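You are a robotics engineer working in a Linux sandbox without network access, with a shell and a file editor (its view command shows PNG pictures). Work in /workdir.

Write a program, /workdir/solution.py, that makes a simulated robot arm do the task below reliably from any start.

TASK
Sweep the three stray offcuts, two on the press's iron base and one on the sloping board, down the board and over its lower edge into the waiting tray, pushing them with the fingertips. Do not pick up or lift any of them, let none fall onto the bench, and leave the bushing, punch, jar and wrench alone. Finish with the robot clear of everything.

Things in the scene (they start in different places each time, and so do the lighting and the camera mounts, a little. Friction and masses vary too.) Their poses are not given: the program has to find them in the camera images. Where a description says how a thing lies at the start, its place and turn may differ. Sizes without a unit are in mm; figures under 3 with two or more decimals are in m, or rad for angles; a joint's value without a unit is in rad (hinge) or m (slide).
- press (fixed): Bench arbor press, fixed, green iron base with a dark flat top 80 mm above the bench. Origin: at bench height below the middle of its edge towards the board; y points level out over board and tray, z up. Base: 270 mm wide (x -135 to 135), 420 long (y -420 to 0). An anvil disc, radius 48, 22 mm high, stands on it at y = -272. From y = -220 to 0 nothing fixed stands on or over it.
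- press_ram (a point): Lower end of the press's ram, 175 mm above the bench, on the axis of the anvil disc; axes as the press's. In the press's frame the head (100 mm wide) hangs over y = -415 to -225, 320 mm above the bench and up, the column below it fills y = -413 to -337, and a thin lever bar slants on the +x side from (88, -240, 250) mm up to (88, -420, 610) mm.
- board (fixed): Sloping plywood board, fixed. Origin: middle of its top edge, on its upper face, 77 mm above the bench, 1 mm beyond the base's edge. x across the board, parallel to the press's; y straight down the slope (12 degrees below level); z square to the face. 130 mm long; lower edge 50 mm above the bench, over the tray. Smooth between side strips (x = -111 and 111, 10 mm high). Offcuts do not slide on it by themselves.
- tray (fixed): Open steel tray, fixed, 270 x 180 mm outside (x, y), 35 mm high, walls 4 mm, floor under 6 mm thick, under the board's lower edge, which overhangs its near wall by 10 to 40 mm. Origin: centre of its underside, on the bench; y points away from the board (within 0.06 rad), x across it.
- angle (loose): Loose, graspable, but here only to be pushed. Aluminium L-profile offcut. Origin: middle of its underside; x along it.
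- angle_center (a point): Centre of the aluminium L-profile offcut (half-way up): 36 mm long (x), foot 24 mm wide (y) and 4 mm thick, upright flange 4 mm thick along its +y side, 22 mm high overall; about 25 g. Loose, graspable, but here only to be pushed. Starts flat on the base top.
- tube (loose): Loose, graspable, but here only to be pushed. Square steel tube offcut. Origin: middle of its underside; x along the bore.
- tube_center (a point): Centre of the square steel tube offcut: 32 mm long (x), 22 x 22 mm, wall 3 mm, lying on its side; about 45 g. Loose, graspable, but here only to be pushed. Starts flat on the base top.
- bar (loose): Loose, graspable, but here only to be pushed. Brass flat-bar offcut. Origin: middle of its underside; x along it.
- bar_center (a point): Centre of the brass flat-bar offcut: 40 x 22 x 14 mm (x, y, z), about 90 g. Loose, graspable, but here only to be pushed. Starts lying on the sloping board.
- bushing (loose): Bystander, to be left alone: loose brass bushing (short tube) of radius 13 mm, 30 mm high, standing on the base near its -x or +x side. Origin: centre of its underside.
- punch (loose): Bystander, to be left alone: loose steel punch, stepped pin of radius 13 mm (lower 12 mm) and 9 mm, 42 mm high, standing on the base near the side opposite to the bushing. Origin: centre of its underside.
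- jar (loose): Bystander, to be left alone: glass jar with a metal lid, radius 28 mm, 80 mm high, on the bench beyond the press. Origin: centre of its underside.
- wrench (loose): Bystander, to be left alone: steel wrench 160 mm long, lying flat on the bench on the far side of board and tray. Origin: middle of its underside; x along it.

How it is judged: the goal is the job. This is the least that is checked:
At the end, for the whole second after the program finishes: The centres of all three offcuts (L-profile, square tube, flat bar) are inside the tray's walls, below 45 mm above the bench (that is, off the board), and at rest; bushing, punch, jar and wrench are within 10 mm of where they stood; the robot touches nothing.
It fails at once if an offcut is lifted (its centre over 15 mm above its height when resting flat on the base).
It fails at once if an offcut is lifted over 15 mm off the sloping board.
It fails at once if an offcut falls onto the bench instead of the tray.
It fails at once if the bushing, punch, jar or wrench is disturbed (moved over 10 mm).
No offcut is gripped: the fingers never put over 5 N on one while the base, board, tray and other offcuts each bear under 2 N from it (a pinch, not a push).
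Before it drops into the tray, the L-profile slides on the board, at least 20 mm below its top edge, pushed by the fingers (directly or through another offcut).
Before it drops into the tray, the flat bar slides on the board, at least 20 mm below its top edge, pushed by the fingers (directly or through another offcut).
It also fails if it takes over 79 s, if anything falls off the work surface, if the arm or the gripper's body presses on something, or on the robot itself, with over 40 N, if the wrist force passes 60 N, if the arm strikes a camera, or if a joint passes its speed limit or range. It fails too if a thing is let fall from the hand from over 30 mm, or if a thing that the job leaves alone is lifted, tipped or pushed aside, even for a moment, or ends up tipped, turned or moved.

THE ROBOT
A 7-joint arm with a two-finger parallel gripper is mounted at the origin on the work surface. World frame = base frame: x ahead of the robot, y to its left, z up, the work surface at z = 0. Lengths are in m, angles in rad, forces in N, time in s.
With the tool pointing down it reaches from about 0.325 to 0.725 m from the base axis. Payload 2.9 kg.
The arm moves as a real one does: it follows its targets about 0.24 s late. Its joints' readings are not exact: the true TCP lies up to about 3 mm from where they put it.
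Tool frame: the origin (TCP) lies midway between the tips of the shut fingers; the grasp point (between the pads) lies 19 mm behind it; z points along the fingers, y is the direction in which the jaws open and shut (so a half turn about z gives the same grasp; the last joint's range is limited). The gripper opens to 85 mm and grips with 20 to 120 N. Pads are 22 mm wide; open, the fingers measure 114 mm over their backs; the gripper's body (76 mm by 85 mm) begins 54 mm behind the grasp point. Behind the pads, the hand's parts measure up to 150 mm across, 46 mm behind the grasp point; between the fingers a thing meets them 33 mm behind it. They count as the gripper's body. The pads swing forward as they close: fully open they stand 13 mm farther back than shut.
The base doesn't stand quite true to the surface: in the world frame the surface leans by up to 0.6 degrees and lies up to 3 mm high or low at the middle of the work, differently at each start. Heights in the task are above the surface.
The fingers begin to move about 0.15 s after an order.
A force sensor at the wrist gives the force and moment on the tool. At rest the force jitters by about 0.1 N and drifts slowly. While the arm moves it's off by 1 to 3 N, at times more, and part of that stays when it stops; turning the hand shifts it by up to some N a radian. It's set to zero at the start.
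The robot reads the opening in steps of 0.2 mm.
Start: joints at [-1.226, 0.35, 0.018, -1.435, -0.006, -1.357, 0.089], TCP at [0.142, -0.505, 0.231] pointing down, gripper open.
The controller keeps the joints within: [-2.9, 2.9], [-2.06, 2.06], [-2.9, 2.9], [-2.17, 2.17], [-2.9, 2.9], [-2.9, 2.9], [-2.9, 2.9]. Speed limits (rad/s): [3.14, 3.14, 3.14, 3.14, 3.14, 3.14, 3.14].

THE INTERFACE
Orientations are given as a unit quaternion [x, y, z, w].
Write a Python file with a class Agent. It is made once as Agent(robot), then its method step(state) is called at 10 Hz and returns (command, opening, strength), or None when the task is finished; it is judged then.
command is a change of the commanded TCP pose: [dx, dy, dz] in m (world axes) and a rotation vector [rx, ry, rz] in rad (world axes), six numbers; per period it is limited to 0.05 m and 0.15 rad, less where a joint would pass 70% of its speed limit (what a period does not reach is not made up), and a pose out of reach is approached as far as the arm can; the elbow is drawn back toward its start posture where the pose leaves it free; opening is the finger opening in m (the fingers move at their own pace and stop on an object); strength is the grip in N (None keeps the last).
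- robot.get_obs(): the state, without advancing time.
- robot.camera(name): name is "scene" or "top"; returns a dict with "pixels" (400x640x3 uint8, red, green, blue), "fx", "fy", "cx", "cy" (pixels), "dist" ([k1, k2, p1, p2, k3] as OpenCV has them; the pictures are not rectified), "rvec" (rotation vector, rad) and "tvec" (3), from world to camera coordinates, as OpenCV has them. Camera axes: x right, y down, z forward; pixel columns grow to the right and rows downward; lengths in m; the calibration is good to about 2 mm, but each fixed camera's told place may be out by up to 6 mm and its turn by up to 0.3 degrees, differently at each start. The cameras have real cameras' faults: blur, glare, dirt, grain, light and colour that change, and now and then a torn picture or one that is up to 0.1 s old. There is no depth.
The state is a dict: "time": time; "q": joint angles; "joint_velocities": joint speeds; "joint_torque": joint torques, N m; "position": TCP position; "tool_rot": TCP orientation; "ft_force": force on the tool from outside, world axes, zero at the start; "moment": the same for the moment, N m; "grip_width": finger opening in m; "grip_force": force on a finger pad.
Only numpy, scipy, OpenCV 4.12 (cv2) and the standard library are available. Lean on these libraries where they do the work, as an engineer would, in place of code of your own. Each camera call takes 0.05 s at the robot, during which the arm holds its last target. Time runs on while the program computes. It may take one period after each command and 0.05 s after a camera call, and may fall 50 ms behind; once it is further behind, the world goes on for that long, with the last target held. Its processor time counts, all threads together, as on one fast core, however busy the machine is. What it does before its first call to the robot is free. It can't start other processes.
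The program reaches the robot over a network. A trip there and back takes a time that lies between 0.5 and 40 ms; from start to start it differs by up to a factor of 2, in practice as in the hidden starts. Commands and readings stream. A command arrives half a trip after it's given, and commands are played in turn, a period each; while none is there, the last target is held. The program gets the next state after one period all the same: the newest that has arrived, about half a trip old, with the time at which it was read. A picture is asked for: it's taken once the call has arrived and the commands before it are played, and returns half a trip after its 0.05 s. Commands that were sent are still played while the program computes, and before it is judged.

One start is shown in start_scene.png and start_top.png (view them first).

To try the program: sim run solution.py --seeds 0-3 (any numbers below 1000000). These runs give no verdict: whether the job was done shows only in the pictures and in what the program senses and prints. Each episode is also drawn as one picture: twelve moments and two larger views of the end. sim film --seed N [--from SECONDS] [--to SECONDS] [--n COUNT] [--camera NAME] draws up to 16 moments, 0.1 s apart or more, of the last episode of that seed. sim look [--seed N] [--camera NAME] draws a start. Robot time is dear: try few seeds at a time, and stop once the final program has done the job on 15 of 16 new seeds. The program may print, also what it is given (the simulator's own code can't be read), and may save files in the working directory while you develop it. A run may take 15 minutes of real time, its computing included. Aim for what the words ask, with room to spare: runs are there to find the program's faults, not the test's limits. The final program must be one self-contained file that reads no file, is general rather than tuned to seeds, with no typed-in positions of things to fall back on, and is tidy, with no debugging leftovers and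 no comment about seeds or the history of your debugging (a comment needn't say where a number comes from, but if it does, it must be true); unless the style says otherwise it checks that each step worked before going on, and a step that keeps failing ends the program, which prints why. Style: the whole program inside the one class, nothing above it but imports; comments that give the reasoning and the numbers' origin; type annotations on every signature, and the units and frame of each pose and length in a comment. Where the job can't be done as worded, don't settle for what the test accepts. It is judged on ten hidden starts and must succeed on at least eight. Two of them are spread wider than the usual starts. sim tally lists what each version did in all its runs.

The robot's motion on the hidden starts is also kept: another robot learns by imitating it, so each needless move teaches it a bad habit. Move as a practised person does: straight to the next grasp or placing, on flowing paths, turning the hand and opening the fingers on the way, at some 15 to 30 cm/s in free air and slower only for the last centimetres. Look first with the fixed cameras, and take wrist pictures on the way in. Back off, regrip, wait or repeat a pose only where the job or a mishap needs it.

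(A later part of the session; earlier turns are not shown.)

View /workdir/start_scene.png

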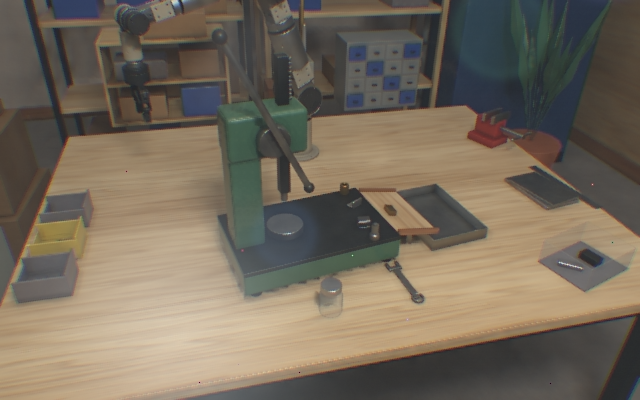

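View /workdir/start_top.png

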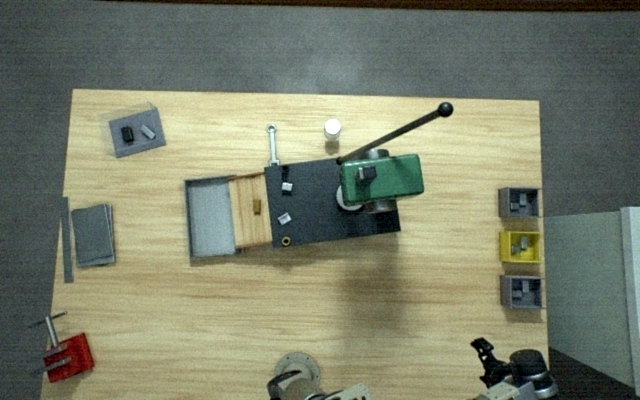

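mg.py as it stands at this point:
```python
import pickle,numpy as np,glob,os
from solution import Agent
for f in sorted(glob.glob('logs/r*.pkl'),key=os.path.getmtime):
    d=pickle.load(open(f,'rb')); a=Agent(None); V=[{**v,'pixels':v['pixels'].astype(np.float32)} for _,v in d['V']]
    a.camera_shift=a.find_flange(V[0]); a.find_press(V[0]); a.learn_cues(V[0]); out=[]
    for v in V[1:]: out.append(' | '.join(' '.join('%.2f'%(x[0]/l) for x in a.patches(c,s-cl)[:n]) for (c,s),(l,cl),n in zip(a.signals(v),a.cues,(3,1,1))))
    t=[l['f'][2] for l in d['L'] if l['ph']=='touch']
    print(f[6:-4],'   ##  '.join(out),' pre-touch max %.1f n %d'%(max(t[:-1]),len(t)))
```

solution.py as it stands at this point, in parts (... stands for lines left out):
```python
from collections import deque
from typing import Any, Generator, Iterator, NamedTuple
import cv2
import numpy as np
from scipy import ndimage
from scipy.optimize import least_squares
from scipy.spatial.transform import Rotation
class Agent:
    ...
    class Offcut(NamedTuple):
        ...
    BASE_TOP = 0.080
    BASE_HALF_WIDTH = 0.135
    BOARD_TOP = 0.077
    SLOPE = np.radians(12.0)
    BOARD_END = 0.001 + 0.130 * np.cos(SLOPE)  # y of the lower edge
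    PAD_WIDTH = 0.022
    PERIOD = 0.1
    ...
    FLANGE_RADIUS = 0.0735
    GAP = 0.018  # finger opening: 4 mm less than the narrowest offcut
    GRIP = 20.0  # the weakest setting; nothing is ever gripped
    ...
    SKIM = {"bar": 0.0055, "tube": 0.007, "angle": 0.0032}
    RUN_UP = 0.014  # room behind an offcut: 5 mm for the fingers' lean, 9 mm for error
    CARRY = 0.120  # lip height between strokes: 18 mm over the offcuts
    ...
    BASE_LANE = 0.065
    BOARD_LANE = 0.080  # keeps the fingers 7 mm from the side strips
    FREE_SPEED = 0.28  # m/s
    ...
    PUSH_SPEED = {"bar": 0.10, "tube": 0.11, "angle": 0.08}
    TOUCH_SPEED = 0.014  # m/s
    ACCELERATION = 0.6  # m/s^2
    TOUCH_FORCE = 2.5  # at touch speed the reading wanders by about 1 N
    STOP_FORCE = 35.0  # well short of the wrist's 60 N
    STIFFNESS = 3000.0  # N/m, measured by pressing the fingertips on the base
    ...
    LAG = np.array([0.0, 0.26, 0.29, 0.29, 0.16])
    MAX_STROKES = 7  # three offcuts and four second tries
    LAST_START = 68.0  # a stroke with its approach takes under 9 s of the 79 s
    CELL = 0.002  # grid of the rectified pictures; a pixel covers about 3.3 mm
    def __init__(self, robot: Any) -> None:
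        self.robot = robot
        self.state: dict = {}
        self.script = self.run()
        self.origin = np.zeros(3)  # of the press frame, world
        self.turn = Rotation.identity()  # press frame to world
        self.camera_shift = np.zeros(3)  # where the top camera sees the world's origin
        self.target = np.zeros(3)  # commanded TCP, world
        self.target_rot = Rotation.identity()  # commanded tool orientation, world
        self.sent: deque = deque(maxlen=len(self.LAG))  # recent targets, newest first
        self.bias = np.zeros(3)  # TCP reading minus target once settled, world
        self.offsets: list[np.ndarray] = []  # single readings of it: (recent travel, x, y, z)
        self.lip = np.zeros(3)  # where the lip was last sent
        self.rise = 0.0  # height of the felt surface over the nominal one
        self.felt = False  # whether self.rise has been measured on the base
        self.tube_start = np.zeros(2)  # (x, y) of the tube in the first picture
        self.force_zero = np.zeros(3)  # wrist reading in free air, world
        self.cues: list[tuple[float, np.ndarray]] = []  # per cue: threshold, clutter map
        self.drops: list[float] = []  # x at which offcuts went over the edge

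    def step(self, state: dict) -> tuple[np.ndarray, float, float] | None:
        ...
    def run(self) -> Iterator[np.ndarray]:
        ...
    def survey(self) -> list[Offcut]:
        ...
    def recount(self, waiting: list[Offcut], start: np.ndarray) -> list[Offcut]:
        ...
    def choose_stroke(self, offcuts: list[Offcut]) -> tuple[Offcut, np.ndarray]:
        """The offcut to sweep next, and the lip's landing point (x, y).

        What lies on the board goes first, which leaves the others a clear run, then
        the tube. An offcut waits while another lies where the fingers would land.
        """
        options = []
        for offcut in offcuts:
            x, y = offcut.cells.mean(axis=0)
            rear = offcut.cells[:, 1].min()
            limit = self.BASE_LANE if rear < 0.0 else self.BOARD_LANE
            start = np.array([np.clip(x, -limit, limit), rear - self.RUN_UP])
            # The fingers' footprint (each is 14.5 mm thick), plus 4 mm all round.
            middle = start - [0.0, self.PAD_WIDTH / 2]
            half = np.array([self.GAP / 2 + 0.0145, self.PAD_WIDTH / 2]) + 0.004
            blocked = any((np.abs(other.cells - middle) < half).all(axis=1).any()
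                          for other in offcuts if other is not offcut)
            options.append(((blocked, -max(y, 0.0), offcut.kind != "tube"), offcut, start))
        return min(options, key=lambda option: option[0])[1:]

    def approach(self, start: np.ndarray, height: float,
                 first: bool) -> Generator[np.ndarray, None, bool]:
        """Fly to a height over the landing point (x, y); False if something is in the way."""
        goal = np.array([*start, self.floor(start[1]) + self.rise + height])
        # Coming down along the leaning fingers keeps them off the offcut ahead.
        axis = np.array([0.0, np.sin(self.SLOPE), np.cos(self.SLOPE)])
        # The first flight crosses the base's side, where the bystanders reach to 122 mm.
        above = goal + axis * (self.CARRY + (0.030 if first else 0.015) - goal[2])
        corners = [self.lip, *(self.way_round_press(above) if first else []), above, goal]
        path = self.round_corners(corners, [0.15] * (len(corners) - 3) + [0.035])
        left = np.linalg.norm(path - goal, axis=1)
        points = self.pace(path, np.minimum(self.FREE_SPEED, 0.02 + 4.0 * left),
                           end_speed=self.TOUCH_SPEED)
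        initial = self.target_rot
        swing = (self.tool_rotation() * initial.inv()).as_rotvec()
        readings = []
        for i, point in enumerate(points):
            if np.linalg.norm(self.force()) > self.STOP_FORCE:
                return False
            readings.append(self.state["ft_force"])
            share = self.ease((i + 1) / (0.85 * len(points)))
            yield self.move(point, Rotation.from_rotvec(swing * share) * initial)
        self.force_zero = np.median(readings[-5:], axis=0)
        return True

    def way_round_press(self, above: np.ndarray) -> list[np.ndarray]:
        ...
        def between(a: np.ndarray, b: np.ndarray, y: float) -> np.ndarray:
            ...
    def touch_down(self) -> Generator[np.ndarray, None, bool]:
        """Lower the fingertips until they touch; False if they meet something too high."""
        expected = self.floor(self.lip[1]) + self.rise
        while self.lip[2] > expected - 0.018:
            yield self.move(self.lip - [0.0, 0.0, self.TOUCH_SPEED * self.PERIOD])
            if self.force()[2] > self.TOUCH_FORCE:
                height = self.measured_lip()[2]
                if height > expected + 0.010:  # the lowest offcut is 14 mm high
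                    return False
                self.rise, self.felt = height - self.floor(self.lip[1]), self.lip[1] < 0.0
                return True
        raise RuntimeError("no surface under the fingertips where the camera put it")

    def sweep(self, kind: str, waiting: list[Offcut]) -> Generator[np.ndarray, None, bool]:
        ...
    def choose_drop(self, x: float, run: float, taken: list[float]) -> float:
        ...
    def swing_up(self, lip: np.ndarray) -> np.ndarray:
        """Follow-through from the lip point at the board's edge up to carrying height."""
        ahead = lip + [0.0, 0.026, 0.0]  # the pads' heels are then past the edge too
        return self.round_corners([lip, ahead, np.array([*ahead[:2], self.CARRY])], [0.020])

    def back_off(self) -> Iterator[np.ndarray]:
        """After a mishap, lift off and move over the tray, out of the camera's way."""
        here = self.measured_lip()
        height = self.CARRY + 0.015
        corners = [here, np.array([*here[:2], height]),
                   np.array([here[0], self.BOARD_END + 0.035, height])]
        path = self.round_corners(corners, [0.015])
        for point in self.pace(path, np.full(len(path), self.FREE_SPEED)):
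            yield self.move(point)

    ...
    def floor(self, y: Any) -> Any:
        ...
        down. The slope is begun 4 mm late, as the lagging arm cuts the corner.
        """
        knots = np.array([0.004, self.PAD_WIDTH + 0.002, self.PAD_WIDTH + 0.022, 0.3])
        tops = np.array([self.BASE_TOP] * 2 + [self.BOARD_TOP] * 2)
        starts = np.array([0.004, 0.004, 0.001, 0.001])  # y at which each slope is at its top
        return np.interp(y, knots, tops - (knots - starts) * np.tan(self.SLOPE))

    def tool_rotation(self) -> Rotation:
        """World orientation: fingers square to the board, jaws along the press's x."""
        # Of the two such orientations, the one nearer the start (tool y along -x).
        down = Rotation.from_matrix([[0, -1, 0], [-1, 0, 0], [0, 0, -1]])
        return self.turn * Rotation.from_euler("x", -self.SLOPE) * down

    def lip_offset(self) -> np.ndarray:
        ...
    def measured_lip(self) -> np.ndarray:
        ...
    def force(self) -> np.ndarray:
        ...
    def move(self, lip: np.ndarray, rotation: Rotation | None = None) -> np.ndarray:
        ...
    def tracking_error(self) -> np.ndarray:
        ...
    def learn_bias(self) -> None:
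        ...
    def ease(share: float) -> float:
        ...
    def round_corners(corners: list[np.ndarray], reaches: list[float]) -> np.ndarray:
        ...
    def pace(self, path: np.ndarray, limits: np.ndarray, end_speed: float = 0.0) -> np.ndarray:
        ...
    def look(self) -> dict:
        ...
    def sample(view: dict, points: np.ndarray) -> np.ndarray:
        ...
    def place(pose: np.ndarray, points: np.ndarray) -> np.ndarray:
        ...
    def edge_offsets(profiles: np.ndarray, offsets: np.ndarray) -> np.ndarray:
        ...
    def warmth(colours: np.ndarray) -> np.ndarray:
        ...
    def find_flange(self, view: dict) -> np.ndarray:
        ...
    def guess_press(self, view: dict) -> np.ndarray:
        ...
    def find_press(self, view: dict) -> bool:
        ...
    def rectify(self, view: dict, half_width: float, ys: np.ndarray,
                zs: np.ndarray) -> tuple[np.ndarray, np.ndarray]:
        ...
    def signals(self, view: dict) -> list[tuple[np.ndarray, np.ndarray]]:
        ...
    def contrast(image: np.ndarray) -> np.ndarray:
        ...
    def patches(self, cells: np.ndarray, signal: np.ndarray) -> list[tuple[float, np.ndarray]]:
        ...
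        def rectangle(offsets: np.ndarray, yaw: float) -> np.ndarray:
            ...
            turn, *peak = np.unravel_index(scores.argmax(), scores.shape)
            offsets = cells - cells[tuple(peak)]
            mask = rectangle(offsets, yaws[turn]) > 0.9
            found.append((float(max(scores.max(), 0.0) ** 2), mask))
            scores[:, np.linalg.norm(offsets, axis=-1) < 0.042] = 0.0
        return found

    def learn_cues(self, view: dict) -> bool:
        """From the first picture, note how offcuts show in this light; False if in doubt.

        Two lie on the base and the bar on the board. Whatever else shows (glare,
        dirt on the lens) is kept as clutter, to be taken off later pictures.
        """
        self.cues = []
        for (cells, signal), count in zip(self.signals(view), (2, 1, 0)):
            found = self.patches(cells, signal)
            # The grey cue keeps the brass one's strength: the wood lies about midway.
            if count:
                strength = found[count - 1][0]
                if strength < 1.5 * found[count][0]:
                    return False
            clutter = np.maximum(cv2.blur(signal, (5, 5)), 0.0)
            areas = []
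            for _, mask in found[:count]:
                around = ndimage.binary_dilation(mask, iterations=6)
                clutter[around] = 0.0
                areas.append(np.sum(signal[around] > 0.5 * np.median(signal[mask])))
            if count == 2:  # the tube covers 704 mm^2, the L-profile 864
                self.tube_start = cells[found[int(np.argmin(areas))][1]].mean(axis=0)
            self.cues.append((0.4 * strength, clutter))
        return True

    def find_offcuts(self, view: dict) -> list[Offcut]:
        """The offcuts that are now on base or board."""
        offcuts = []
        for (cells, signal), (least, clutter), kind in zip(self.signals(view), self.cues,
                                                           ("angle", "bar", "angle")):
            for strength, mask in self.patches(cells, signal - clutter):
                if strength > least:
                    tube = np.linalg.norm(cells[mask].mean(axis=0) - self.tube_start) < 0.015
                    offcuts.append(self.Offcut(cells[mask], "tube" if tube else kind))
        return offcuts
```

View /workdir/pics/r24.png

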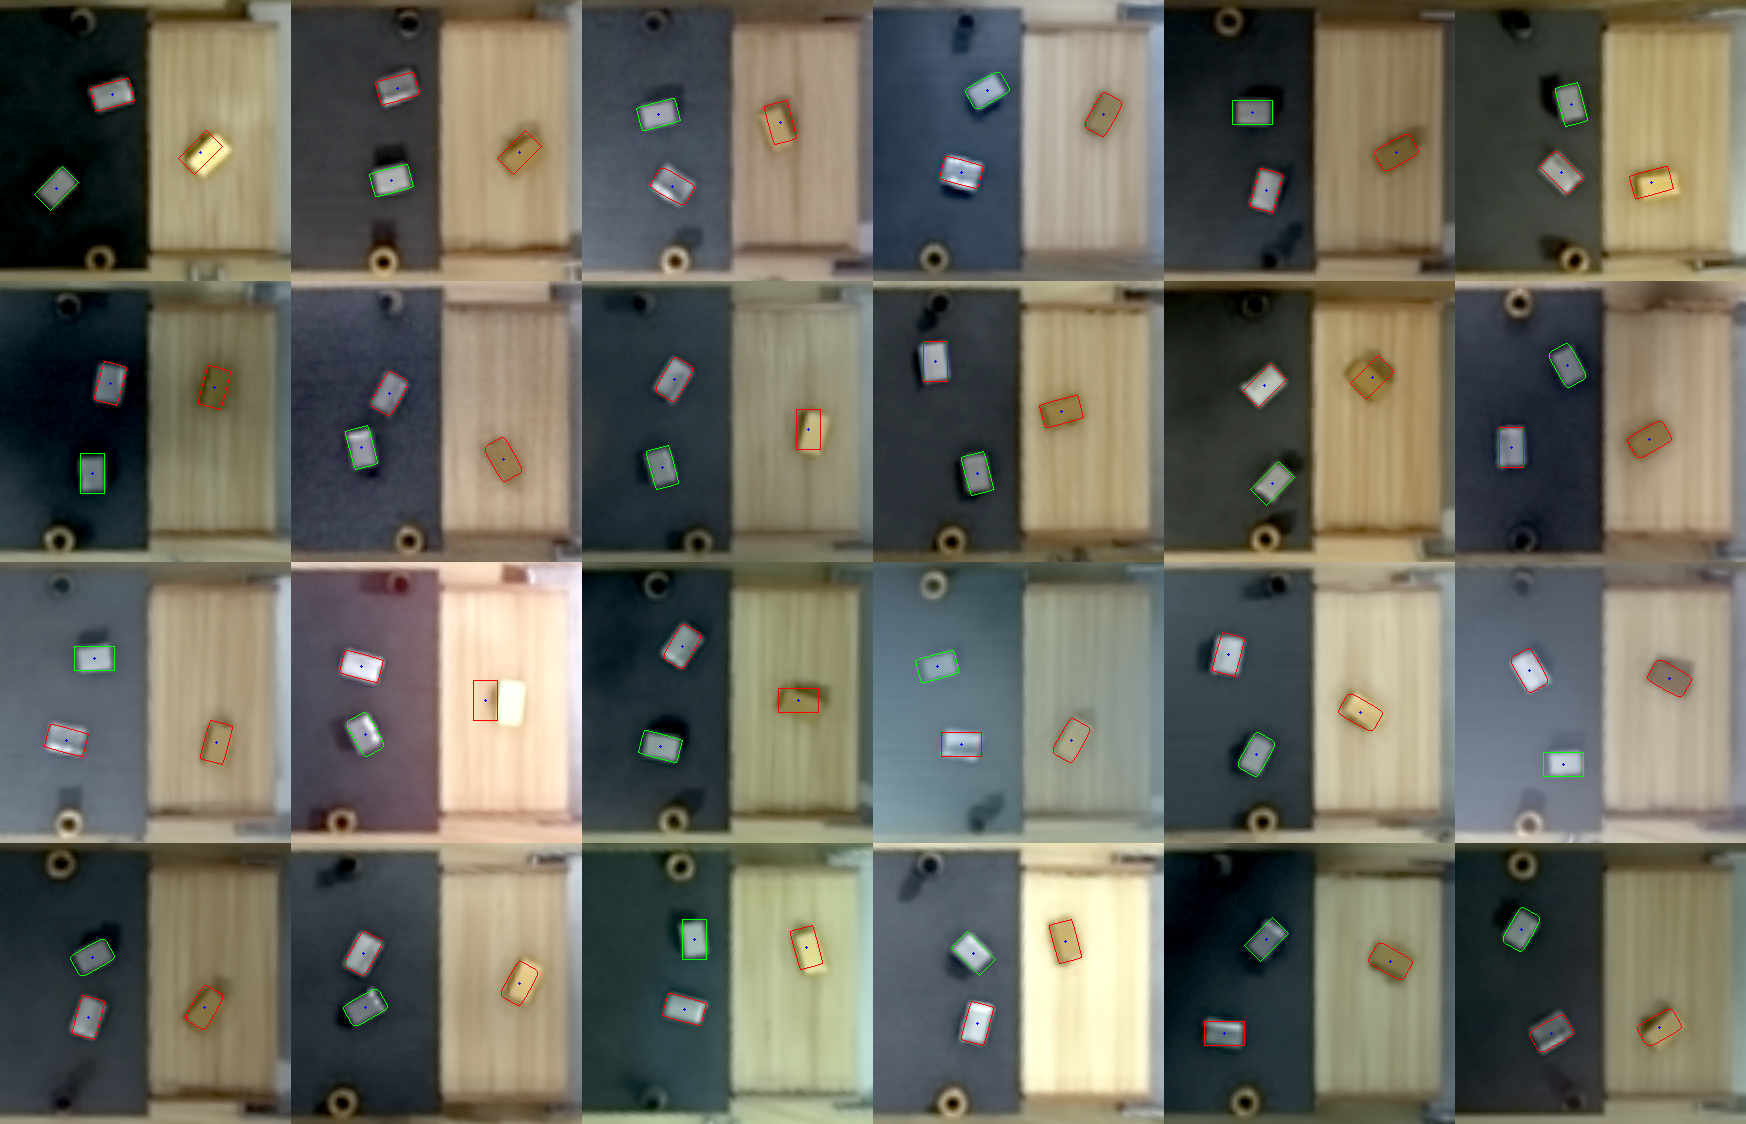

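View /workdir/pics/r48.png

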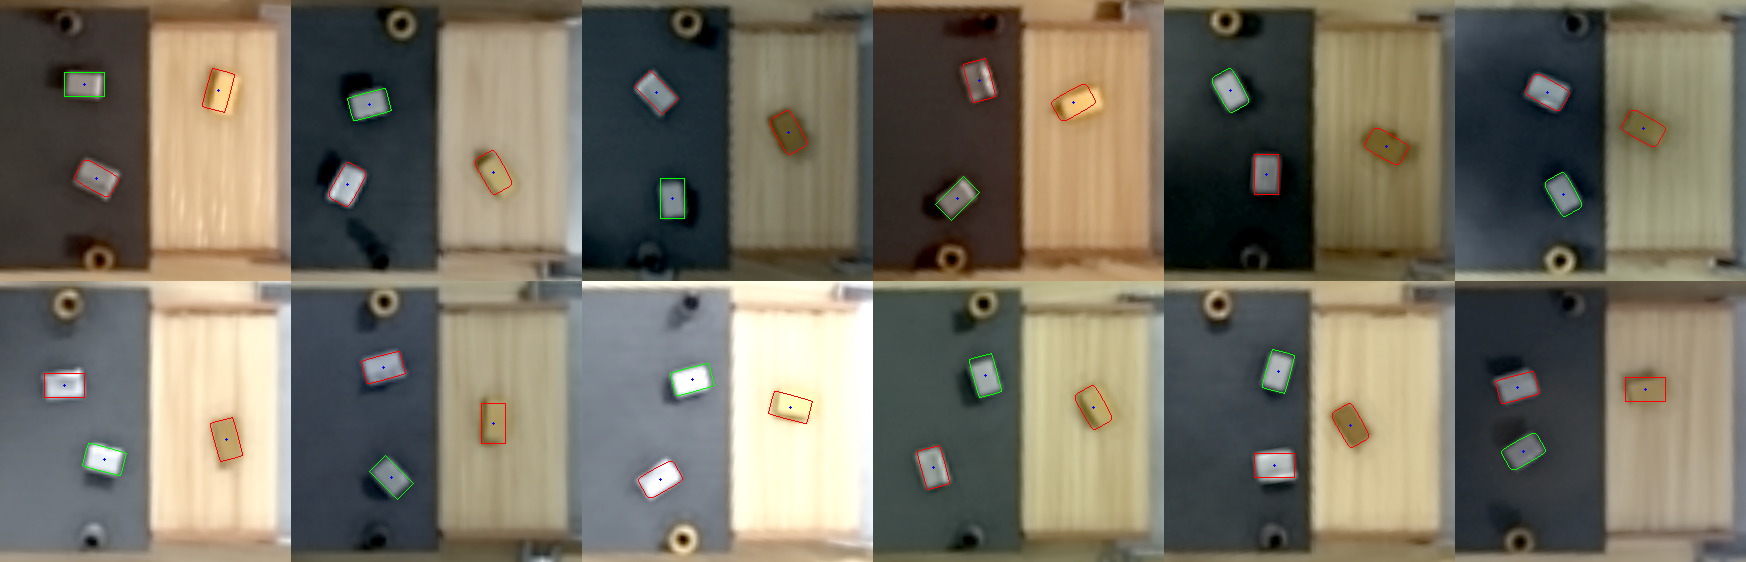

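```bash
cd /workdir; python3 - <<'E'
exec(open('ed.py').read())
between("    def learn_cues",None,'''    def learn_cues(self, view: dict) -> bool:
        """From the first picture, note how offcuts show in this light; False if in doubt.

        Two lie on the base and the bar on the board. Whatever else shows (glare,
        dirt on the lens) is kept as clutter, to be taken off later pictures.
        """
        (base, bright), (board, yellow), (_, grey) = self.signals(view)
        pair = self.patches(base, bright)
        # A bar that mirrors a lamp is white, and then shows as grey rather than yellow.
        bar = max(self.patches(board, yellow), self.patches(board, grey), key=lambda p: p[0][0])
        if pair[1][0] < 1.5 * pair[2][0] or bar[0][0] < 1.5 * bar[1][0]:
            return False
        masks = [pair[0][1], pair[1][1], bar[0][1]]
        halos = [ndimage.binary_dilation(mask, iterations=7) for mask in masks]
        # The tube covers 704 mm^2, the L-profile 864.
        areas = [np.sum(bright[halos[i]] > 0.5 * np.median(bright[masks[i]])) for i in (0, 1)]
        self.first_seen = {"tube": base[masks[int(np.argmin(areas))]].mean(axis=0),
                           "bar": board[masks[2]].mean(axis=0)}
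        # Grey metal differs from the wood about as much as brass does. In practice
        # pictures the hand's shadow tinted the board by up to 0.035.
        tint = min(max(0.4 * bar[0][0], 0.045), 0.8 * bar[0][0])
        self.cues = [(least, np.maximum(cv2.blur(signal, (5, 5)), 0.0) * ~halo)
                     for least, signal, halo in ((0.4 * pair[1][0], bright, halos[0] | halos[1]),
                                                 (tint, yellow, halos[2]), (tint, grey, halos[2]))]
        return True

    def find_offcuts(self, view: dict) -> list[Offcut]:
        """The offcuts that are now on base or board."""
        found = [(strength / least, cells[mask], kind)
                 for (cells, signal), (least, clutter), kind
                 in zip(self.signals(view), self.cues, ("angle", "bar", "angle"))
                 for strength, mask in self.patches(cells, signal - clutter) if strength > least]
        offcuts: list[Agent.Offcut] = []
        for _, cells, kind in sorted(found, key=lambda entry: -entry[0]):
            spot = cells.mean(axis=0)
            # One that glints, or lies across the base's edge, shows in two cues.
            if any(np.linalg.norm(spot - other.cells.mean(axis=0)) < 0.035 for other in offcuts):
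                continue
            for name, first in self.first_seen.items():
                if np.linalg.norm(spot - first) < 0.015:
                    kind = name
            offcuts.append(self.Offcut(cells, kind))
        return offcuts
''')
rep("        self.tube_start = np.zeros(2)  # (x, y) of the tube in the first picture\n","        self.first_seen: dict[str, np.ndarray] = {}  # (x, y) of tube and bar at the start\n")
rep('''            # The fingers' footprint (each is 14.5 mm thick), plus 4 mm all round.
''','''            # The fingers' footprint: each is up to 14.5 mm thick; 4 mm spare behind.
''')
rep("half = np.array([self.GAP / 2 + 0.0145, self.PAD_WIDTH / 2]) + 0.004","half = np.array([self.GAP / 2 + 0.0145, self.PAD_WIDTH / 2 + 0.004])")
rep('''self.lip[1] < 0.0
                return True''','''self.lip[1] < 0.0
                # The joints stick on a small reversal; a brisk order frees the tips.
                yield self.move(np.array([*self.lip[:2], height + 0.008]))
                return True''')
rep('''        axis = np.array([0.0, np.sin(self.SLOPE), np.cos(self.SLOPE)])
        # The first flight crosses the base's side, where the bystanders reach to 122 mm.
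        above = goal + axis * (self.CARRY + (0.030 if first else 0.015) - goal[2])
''','''        # The first flight crosses the base's side, where the bystanders reach to 122 mm.
        above = self.raised(goal, self.CARRY + (0.030 if first else 0.015))
''')
rep("[lip, ahead, np.array([*ahead[:2], self.CARRY])]","[lip, ahead, self.raised(ahead, self.CARRY)]")
rep("self.BOARD_END + 0.035, height","self.BOARD_END + 0.045, height")
rep('''    def tool_rotation(''','''    def raised(self, lip: np.ndarray, z: float) -> np.ndarray:
        """The point at height z that a lip point reaches by drawing back along the fingers."""
        return lip + (z - lip[2]) * np.array([0.0, np.tan(self.SLOPE), 1.0])

    def tool_rotation(''')
save()
E
python3 tv.py > tv.out; grep -c "True 3" tv.out; grep -E "^(37|09|10|41|39) " tv.out | cut -c1-100
cat solution.py dev_tail.py > dev.py; cat dev.py - > miss.py <<'E'

_B2=Agent
class Agent(_B2):
    done=()
    def choose_stroke(s,o):
        a,b=super().choose_stroke(o)
        if a.kind not in s.done:
            s.done+=(a.kind,); b=b-[np.sign(b[0])*(.019 if a.kind=='bar' else .015),0]
        return a,b
E
rm logs/r*; sim run dev.py --seeds 28,31,37 | grep -v drawn; sim run miss.py --seeds 1,7,34 | grep -v drawn; python3 rep.py 6; python3 mg.py
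```

View /workdir/pics/rep0.png

```text
60
09 True 3 [ 0.61 -0.    0.14] [5.4 4.4] [(-57, -93), (54, -75), (-17, 74)] ['100 73.2 1.79', '0.137 
10 True 3 [ 0.49 -0.02 -0.23] [0. 0.] [(50, -55), (-43, -53), (48, 46)] ['55.2 38.3 8.82', '0.079 0.
37 True 3 [0.54 0.07 0.1 ] [ 2.7 -1.8] [(-35, -79), (0, 70), (32, -75)] ['116 50.9 3.22', '0.042 0.0
39 True 3 [ 0.57 -0.11 -0.09] [ 2.8 -3.2] [(42, -61), (-35, -85), (38, 48)] ['43.2 19 4.4', '0.098 0
41 True 3 [0.6  0.1  0.17] [-4.8  4.1] [(-31, -75), (62, -41), (-23, 64)] ['78.4 37.3 2.29', '0.079 
seed 28: ran (17.53 s)
  peaks (forces smoothed over 0.04 s; joint_speed as a share of its limit): {'wrist_N': 7.45, 'joint_speed': 0.31}
  printed:
    t=0.0 [('angle', 50.0, -48.0), ('bar', 12.0, 82.0), ('tube', -28.0, -62.0)] start bar [12. 46.]
    t=4.8 [('angle', 50.0, -48.0), ('tube', -28.0, -62.0)] start tube [-28. -96.]
    t=10.5 [('angle', 50.0, -48.0)] start angle [ 50. -78.]
    Done: base and board are clear.
    log 4945_1509 press [ 0.495 -0.151  0.   ] 0.06
seed 31: ran (18.24 s)
  peaks (forces smoothed over 0.04 s; joint_speed as a share of its limit): {'wrist_N': 11.93, 'joint_speed': 0.29}
  printed:
    t=0.0 [('tube', 26.0, -80.0), ('bar', 38.0, 62.0), ('angle', -28.0, -52.0)] start bar [38. 30.]
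    t=5.1 [('angle', -28.0, -52.0), ('tube', 26.0, -80.0)] start tube [  26. -110.]
    t=11.1 [('angle', -28.0, -52.0)] start angle [-28. -84.]
    Done: base and board are clear.
    log 5635_1551 press [ 0.564 -0.155  0.   ] -0.02
seed 37: ran (19.23 s)
  peaks (forces smoothed over 0.04 s; joint_speed as a share of its limit): {'wrist_N': 8.79, 'joint_speed': 0.31}
  printed:
    t=0.0 [('angle', -36.0, -80.0), ('tube', 32.0, -76.0), ('bar', 0.0, 70.0)] start bar [ 0. 44.]
    t=5.5 [('angle', -36.0, -80.0), ('tube', 32.0, -76.0)] start tube [  32. -108.]
    t=11.6 [('angle', -36.0, -80.0)] start angle [ -36. -116.]
    Done: base and board are clear.
    log 5382_724 press [0.538 0.072 0.   ] 0.1
3 run
seed 1: ran (25.64 s, 0.05 s of it while the program computed)
  peaks (forces smoothed over 0.04 s; joint_speed as a share of its limit): {'wrist_N': 10.44, 'joint_speed': 0.47}
  printed:
    t=0.0 [('angle', 40.0, -86.0), ('bar', 24.0, 48.0), ('tube', -42.0, -74.0)] start bar [24. 22.]
    t=5.4 [('angle', 40.0, -86.0), ('tube', -42.0, -76.0)] start tube [ -42. -112.]
    t=11.7 [('angle', 40.0, -86.0)] start angle [  40. -122.]
    Stroke 3 cleared nothing; 1 still to sweep.
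    t=17.8 [('angle', 60.0, -32.0)] start angle [ 60. -62.]
    Done: base and board are clear.
    log 5854_386 press [ 0.585 -0.039  0.   ] 0.22
seed 7: ran (18.9 s, 0.07 s of it while the program computed)
  peaks (forces smoothed over 0.04 s; joint_speed as a share of its limit): {'wrist_N': 8.93, 'joint_speed': 0.32}
  printed:
    t=0.0 [('angle', 54.0, -72.0), ('tube', -56.0, -70.0), ('bar', 12.0, 70.0)] start bar [12. 40.]
    t=5.5 [('angle', 54.0, -72.0), ('tube', -56.0, -70.0)] start tube [ -56. -102.]
    t=11.4 [('angle', 54.0, -72.0)] start angle [  54. -108.]
    Done: base and board are clear.
    log 5027_782 press [0.503 0.078 0.   ] 0.07
seed 34: ran (18.41 s, 0.07 s of it while the program computed)
  peaks (forces smoothed over 0.04 s; joint_speed as a share of its limit): {'wrist_N': 8.89, 'joint_speed': 0.33}
  printed:
    t=0.0 [('angle', -36.0, -50.0), ('tube', 62.0, -42.0), ('bar', -44.0, 58.0)] start bar [-44.  22.]
    t=5.4 [('angle', -36.0, -50.0), ('tube', 62.0, -42.0)] start tube [ 62. -78.]
    t=11.3 [('angle', -36.0, -50.0)] start angle [-36. -86.]
    Done: base and board are clear.
    log 4876_257 press [0.488 0.026 0.   ] 0.07
3 run
4945_1509 4.23 2.54 0.03 | 0.03 | 0.02   ##  4.18 0.05 0.04 | 0.02 | 0.03   ##  0.17 0.05 0.02 | 0.03 | 0.02  pre-touch max 0.6 n 9
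5382_724 5.48 2.95 0.18 | 0.25 | 0.09   ##  4.82 0.21 0.15 | 0.22 | 0.17   ##  0.17 0.05 0.04 | 0.29 | 0.15  pre-touch max -0.3 n 12
5635_1551 3.60 3.35 0.05 | 0.07 | 0.02   ##  3.50 0.06 0.04 | 0.04 | 0.02   ##  0.04 0.04 0.03 | 0.09 | 0.02  pre-touch max 0.8 n 11
4876_257 5.48 2.62 0.01 | 0.10 | 0.03   ##  5.48 0.15 0.01 | 0.12 | 0.02   ##  0.14 0.07 0.01 | 0.12 | 0.02  pre-touch max 0.4 n 13
5027_782 3.79 2.53 0.03 | 0.07 | 0.00   ##  3.84 0.03 0.02 | 0.07 | 0.01   ##  0.10 0.07 0.03 | 0.06 | 0.77  pre-touch max -0.5 n 10
5854_386 3.43 1.76 0.15 | 0.24 | 0.27   ##  3.82 0.11 0.09 | 0.26 | 0.60   ##  3.82 0.07 0.07 | 0.26 | 0.79   ##  0.09 0.08 0.07 | 0.13 | 0.80  pre-touch max 3.2 n 22
```

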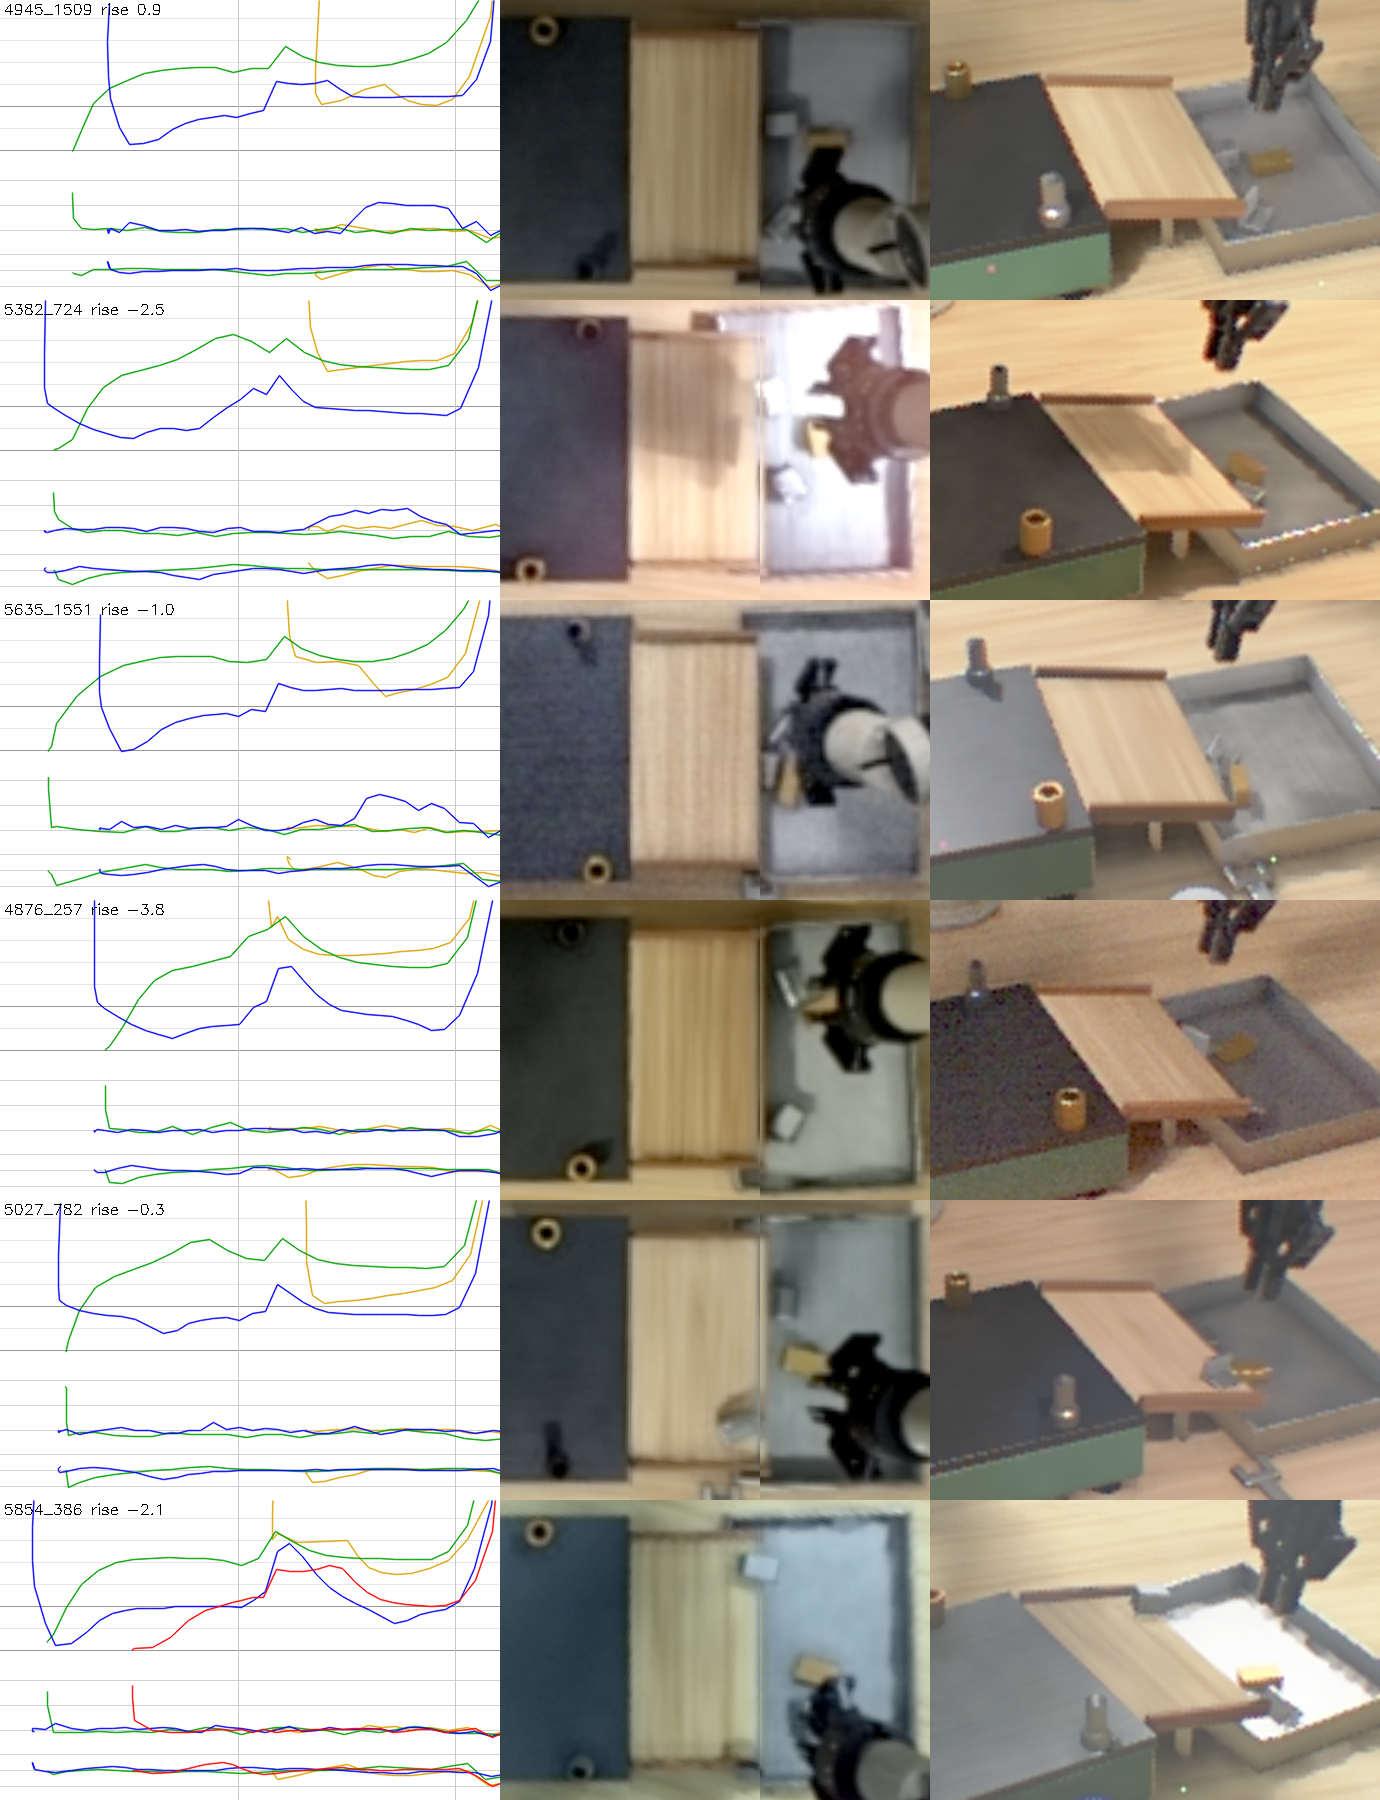

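```bash
cd /workdir; mkdir -p keep; cp logs/r* keep/; cat > mg2.py <<'E'
import pickle,numpy as np,glob,os,cv2
from solution import Agent
T=[]
for f in sorted(glob.glob('keep/r*.pkl')):
    d=pickle.load(open(f,'rb')); a=Agent(None); V=[{**v,'pixels':v['pixels'].astype(np.float32)} for _,v in d['V']]
    a.camera_shift=a.find_flange(V[0]); a.find_press(V[0]); a.learn_cues(V[0]); out=[]; row=[]
    for v in V[1:]:
        S=a.signals(v); o=[]
        for k in(1,2):
            g=S[k][1]-a.cues[k][1]; o.append('%.3f/%.3f'%(a.patches(S[k][0],g)[0][0],cv2.blur(g,(7,7)).max()))
        out.append(' '.join(o)); row.append(np.clip(128+g*400,0,255))
    print(f[6:-4],'thr %.3f'%a.cues[1][0],' ## '.join(out)); T.append(np.vstack((row+[row[0]*0])[:4]))
cv2.imwrite('pics/g.png',cv2.resize(np.hstack(T),None,fx=3,fy=3).astype(np.uint8))
E
python3 mg2.py
```

View /workdir/pics/g.png

```text
4876_257 thr 0.177 0.017/0.053 0.006/0.016 ## 0.021/0.047 0.004/0.026 ## 0.021/0.046 0.004/0.020
4945_1509 thr 0.146 0.004/0.017 0.003/0.021 ## 0.004/0.017 0.004/0.020 ## 0.004/0.019 0.003/0.020
5027_782 thr 0.166 0.011/0.029 0.001/0.007 ## 0.011/0.029 0.001/0.009 ## 0.010/0.107 0.128/0.243
5382_724 thr 0.065 0.016/0.029 0.006/0.019 ## 0.014/0.053 0.011/0.027 ## 0.019/0.047 0.010/0.027
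5635_1551 thr 0.116 0.008/0.027 0.002/0.019 ## 0.005/0.022 0.002/0.018 ## 0.010/0.031 0.002/0.017
5854_386 thr 0.085 0.020/0.059 0.023/0.064 ## 0.022/0.033 0.051/0.168 ## 0.022/0.063 0.067/0.197 ## 0.011/0.092 0.068/0.199
```

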